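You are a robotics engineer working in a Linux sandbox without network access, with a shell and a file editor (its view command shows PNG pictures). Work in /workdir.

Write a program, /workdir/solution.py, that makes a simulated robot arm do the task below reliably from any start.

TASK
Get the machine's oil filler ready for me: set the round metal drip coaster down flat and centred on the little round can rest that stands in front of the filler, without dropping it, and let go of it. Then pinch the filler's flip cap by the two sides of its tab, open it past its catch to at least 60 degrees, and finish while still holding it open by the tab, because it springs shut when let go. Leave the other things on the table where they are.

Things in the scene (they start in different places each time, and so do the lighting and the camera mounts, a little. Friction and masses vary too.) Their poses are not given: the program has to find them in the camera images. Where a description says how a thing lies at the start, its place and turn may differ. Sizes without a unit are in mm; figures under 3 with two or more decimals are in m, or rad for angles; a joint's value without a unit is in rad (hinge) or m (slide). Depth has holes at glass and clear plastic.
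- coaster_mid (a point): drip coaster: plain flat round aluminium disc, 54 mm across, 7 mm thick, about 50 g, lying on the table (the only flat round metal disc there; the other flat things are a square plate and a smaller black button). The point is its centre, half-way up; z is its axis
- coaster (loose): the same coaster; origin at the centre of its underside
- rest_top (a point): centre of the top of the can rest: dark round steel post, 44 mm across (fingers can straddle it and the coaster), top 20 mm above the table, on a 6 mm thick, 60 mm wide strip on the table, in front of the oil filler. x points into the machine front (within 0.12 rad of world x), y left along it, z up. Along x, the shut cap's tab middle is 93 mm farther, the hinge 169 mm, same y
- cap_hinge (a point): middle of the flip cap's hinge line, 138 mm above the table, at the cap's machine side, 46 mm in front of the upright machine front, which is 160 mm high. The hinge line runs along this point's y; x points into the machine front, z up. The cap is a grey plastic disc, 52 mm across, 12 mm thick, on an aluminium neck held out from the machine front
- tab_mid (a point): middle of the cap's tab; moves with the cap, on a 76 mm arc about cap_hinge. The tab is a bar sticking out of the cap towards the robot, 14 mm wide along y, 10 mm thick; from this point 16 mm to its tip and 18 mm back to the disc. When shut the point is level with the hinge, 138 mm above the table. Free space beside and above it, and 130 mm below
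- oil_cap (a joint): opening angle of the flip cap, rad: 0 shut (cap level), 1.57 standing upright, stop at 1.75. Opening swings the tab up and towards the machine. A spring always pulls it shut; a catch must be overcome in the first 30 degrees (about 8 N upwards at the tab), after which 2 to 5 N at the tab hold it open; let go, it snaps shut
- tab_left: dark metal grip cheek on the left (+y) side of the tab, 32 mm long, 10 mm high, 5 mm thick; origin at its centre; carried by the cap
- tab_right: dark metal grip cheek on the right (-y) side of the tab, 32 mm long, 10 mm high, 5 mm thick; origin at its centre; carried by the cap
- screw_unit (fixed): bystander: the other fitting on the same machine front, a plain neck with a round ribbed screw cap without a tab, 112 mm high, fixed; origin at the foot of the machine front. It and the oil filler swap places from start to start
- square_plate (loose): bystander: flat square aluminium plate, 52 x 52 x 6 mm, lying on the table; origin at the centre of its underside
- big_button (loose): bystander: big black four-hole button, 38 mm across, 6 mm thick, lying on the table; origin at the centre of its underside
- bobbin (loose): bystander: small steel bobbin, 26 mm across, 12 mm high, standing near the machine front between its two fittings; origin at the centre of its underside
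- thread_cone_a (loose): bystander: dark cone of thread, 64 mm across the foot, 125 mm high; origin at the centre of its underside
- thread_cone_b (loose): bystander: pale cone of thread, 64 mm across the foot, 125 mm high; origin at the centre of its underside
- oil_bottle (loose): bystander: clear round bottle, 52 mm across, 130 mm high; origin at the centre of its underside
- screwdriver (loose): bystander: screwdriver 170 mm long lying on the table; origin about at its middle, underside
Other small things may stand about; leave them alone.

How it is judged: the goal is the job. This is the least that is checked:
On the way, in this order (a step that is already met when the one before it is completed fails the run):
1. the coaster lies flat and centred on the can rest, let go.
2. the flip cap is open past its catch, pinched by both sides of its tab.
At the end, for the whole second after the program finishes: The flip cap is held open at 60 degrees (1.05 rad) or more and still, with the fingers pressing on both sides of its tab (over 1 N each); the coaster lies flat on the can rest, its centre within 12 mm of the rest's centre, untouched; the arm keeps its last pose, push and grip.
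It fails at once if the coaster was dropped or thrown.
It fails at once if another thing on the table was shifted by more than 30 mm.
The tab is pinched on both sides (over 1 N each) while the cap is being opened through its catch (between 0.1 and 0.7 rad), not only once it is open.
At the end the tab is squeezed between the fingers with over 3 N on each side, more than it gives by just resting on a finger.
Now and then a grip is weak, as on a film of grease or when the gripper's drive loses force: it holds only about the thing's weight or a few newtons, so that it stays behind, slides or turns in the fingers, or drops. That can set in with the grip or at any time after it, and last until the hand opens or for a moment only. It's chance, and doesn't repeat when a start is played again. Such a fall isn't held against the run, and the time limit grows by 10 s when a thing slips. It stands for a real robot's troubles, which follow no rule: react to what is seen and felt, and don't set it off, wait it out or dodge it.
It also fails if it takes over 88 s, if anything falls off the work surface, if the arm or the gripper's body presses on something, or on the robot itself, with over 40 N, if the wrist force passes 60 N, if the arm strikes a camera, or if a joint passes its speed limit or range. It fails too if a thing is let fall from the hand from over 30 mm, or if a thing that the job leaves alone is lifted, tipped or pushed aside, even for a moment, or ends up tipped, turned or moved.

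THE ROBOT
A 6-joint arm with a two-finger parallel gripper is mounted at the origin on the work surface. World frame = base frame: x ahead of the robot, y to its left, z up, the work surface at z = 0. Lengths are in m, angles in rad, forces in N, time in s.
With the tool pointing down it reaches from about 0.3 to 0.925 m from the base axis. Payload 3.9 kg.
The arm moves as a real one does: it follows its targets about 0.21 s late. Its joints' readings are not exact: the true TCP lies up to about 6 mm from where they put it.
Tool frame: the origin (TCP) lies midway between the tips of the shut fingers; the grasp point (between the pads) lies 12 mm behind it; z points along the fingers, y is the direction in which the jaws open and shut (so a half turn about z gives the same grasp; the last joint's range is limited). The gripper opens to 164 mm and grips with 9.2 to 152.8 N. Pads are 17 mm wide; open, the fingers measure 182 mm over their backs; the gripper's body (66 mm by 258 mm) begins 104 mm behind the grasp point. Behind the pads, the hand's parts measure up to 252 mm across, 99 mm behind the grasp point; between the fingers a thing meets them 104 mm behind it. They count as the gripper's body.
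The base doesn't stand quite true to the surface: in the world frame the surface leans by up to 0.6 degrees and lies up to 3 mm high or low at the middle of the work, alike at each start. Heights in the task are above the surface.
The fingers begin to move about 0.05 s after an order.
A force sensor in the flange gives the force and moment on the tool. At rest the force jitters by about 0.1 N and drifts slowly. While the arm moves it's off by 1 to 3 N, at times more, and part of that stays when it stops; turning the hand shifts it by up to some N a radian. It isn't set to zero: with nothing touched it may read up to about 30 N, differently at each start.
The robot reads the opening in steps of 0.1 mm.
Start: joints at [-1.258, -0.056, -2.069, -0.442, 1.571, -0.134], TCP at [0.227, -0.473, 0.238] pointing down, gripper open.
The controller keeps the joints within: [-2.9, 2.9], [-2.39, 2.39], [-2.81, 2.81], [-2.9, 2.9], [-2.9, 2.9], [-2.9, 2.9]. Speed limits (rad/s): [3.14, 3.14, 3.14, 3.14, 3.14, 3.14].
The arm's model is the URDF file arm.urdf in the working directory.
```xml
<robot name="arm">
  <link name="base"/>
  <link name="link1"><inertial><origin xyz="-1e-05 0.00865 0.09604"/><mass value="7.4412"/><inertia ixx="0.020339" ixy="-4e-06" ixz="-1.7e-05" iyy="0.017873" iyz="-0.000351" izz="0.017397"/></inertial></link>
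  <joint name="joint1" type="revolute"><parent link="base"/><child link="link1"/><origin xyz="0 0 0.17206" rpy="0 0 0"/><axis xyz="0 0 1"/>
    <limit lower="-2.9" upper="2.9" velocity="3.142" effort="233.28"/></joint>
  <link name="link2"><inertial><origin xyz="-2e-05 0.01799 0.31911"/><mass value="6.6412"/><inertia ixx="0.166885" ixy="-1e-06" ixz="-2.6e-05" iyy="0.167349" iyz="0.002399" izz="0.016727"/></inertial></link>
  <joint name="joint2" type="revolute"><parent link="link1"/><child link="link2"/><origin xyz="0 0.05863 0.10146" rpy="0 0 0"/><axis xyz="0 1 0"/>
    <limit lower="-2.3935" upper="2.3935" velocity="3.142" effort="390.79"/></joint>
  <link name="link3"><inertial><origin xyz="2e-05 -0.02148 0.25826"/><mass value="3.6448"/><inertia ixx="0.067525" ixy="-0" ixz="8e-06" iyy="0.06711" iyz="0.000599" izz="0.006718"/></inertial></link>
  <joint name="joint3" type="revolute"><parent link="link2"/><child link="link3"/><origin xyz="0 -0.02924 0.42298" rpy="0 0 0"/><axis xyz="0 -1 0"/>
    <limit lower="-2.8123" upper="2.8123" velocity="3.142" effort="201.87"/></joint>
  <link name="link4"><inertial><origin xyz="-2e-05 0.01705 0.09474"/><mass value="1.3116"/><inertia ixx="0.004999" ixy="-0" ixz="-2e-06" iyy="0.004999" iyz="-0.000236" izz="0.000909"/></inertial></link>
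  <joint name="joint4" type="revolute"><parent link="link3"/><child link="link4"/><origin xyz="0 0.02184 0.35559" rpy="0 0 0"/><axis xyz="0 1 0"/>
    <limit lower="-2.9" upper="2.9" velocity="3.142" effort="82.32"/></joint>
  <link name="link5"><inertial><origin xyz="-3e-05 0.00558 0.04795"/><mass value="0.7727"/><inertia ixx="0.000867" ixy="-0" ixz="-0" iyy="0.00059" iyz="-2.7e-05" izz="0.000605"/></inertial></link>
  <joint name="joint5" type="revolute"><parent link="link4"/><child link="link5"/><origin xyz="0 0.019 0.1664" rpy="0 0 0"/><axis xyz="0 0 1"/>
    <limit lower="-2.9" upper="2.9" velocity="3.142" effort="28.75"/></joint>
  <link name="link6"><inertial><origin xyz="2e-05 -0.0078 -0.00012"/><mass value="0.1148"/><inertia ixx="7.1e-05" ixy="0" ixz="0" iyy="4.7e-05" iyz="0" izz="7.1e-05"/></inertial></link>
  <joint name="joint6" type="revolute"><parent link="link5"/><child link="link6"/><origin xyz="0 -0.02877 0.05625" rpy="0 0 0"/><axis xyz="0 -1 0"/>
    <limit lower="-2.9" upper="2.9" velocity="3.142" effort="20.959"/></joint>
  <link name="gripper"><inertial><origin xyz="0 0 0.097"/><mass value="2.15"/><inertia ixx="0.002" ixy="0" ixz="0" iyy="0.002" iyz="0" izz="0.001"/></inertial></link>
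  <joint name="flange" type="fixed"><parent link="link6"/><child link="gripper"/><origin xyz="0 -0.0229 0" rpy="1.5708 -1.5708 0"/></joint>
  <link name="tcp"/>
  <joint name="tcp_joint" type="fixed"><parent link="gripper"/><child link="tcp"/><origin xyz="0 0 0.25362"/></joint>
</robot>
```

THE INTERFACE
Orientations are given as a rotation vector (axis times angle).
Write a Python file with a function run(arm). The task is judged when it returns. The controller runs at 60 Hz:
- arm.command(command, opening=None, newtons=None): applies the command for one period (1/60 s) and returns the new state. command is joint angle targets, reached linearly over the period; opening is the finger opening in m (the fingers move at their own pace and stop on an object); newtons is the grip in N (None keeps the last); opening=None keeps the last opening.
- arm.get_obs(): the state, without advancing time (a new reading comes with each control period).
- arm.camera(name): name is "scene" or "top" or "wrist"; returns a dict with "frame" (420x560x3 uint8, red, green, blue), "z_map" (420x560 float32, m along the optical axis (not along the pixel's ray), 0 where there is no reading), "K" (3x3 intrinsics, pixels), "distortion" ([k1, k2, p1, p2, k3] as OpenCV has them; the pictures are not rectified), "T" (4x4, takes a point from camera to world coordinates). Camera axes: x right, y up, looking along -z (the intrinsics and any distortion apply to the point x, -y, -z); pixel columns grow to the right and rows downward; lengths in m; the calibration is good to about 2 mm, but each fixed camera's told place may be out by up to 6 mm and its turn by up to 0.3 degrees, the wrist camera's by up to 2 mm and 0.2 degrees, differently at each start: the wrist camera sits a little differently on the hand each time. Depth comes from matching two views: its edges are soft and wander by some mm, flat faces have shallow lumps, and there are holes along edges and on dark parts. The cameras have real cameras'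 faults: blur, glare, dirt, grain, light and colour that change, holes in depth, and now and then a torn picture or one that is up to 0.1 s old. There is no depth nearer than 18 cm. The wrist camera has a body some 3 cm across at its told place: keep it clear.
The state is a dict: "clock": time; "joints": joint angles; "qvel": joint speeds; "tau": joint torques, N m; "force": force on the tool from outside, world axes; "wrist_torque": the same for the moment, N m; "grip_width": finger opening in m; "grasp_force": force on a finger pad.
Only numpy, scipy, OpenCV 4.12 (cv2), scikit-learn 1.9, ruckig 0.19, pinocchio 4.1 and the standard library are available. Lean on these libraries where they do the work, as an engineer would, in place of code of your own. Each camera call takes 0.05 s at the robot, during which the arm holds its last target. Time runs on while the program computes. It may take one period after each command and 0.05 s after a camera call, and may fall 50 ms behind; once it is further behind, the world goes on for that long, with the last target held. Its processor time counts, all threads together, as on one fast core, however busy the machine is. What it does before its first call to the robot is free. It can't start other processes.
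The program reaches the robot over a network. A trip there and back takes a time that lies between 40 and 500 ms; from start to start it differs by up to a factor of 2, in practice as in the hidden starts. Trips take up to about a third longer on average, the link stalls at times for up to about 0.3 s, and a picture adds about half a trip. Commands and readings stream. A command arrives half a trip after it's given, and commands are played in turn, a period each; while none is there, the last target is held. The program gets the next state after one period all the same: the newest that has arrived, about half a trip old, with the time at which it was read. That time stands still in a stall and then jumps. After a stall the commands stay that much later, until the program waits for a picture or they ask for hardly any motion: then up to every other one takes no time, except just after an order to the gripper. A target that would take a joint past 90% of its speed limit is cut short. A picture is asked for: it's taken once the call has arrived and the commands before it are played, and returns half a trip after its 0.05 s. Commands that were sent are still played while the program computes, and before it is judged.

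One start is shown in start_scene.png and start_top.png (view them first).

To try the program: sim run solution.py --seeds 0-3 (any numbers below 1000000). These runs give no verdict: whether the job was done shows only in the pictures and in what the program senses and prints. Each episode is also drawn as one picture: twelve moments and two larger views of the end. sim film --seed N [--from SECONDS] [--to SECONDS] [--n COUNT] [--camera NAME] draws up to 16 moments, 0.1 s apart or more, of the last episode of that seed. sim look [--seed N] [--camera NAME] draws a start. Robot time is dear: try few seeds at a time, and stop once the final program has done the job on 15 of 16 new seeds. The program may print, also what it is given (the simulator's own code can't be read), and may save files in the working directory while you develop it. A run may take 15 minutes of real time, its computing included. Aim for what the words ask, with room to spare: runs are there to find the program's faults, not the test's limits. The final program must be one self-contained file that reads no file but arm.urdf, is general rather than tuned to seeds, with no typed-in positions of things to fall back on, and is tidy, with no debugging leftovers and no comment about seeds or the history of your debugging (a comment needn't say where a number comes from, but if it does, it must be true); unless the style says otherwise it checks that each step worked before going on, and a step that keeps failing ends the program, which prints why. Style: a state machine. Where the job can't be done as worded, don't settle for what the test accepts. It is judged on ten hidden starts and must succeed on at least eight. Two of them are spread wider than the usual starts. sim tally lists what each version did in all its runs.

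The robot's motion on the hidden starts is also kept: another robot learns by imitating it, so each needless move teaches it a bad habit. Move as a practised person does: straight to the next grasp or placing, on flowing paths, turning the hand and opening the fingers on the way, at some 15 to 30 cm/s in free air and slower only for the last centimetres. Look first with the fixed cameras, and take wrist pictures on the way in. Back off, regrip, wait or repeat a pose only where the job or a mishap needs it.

View /workdir/start_scene.png

View /workdir/start_top.png

```bash
cd /workdir; ls -la; cat arm.urdf; sim --help; nproc; which python python3; python3 -V
```

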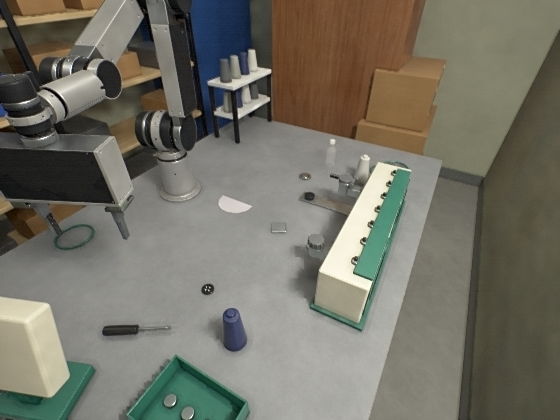

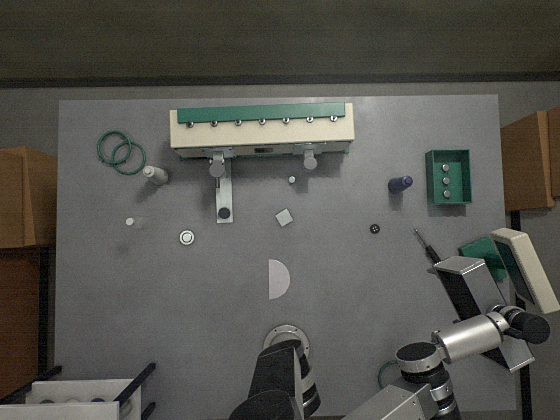

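```text
total 732
drwxr-xr-x  3 agent agent   4096 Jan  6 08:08 .
drwxr-xr-x 23 root  root    4096 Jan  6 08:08 ..
-rw-r--r--  1 agent agent   3058 Jan  1  1970 arm.urdf
drwxr-xr-x  2 agent agent   4096 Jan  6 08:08 pics
-rw-r--r--  1 agent agent 309250 Jan  1  1970 start_scene.png
-rw-r--r--  1 agent agent 421152 Jan  1  1970 start_top.png
<robot name="arm">
  <link name="base"/>
  <link name="link1"><inertial><origin xyz="-1e-05 0.00865 0.09604"/><mass value="7.4412"/><inertia ixx="0.020339" ixy="-4e-06" ixz="-1.7e-05" iyy="0.017873" iyz="-0.000351" izz="0.017397"/></inertial></link>
  <joint name="joint1" type="revolute"><parent link="base"/><child link="link1"/><origin xyz="0 0 0.17206" rpy="0 0 0"/><axis xyz="0 0 1"/>
    <limit lower="-2.9" upper="2.9" velocity="3.142" effort="233.28"/></joint>
  <link name="link2"><inertial><origin xyz="-2e-05 0.01799 0.31911"/><mass value="6.6412"/><inertia ixx="0.166885" ixy="-1e-06" ixz="-2.6e-05" iyy="0.167349" iyz="0.002399" izz="0.016727"/></inertial></link>
  <joint name="joint2" type="revolute"><parent link="link1"/><child link="link2"/><origin xyz="0 0.05863 0.10146" rpy="0 0 0"/><axis xyz="0 1 0"/>
    <limit lower="-2.3935" upper="2.3935" velocity="3.142" effort="390.79"/></joint>
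  <link name="link3"><inertial><origin xyz="2e-05 -0.02148 0.25826"/><mass value="3.6448"/><inertia ixx="0.067525" ixy="-0" ixz="8e-06" iyy="0.06711" iyz="0.000599" izz="0.006718"/></inertial></link>
  <joint name="joint3" type="revolute"><parent link="link2"/><child link="link3"/><origin xyz="0 -0.02924 0.42298" rpy="0 0 0"/><axis xyz="0 -1 0"/>
    <limit lower="-2.8123" upper="2.8123" velocity="3.142" effort="201.87"/></joint>
  <link name="link4"><inertial><origin xyz="-2e-05 0.01705 0.09474"/><mass value="1.3116"/><inertia ixx="0.004999" ixy="-0" ixz="-2e-06" iyy="0.004999" iyz="-0.000236" izz="0.000909"/></inertial></link>
  <joint name="joint4" type="revolute"><parent link="link3"/><child link="link4"/><origin xyz="0 0.02184 0.35559" rpy="0 0 0"/><axis xyz="0 1 0"/>
    <limit lower="-2.9" upper="2.9" velocity="3.142" effort="82.32"/></joint>
  <link name="link5"><inertial><origin xyz="-3e-05 0.00558 0.04795"/><mass value="0.7727"/><inertia ixx="0.000867" ixy="-0" ixz="-0" iyy="0.00059" iyz="-2.7e-05" izz="0.000605"/></inertial></link>
  <joint name="joint5" type="revolute"><parent link="link4"/><child link="link5"/><origin xyz="0 0.019 0.1664" rpy="0 0 0"/><axis xyz="0 0 1"/>
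    <limit lower="-2.9" upper="2.9" velocity="3.142" effort="28.75"/></joint>
  <link name="link6"><inertial><origin xyz="2e-05 -0.0078 -0.00012"/><mass value="0.1148"/><inertia ixx="7.1e-05" ixy="0" ixz="0" iyy="4.7e-05" iyz="0" izz="7.1e-05"/></inertial></link>
  <joint name="joint6" type="revolute"><parent link="link5"/><child link="link6"/><origin xyz="0 -0.02877 0.05625" rpy="0 0 0"/><axis xyz="0 -1 0"/>
    <limit lower="-2.9" upper="2.9" velocity="3.142" effort="20.959"/></joint>
  <link name="gripper"><inertial><origin xyz="0 0 0.097"/><mass value="2.15"/><inertia ixx="0.002" ixy="0" ixz="0" iyy="0.002" iyz="0" izz="0.001"/></inertial></link>
  <joint name="flange" type="fixed"><parent link="link6"/><child link="gripper"/><origin xyz="0 -0.0229 0" rpy="1.5708 -1.5708 0"/></joint>
  <link name="tcp"/>
  <joint name="tcp_joint" type="fixed"><parent link="gripper"/><child link="tcp"/><origin xyz="0 0 0.25362"/></joint>
</robot>usage: sim [-h] {run,look,film,tally} ...

positional arguments:
  {run,look,film,tally}

options:
  -h, --help            show this help message and exit
4
/bin/python
/bin/python3
Python 3.13.15
```

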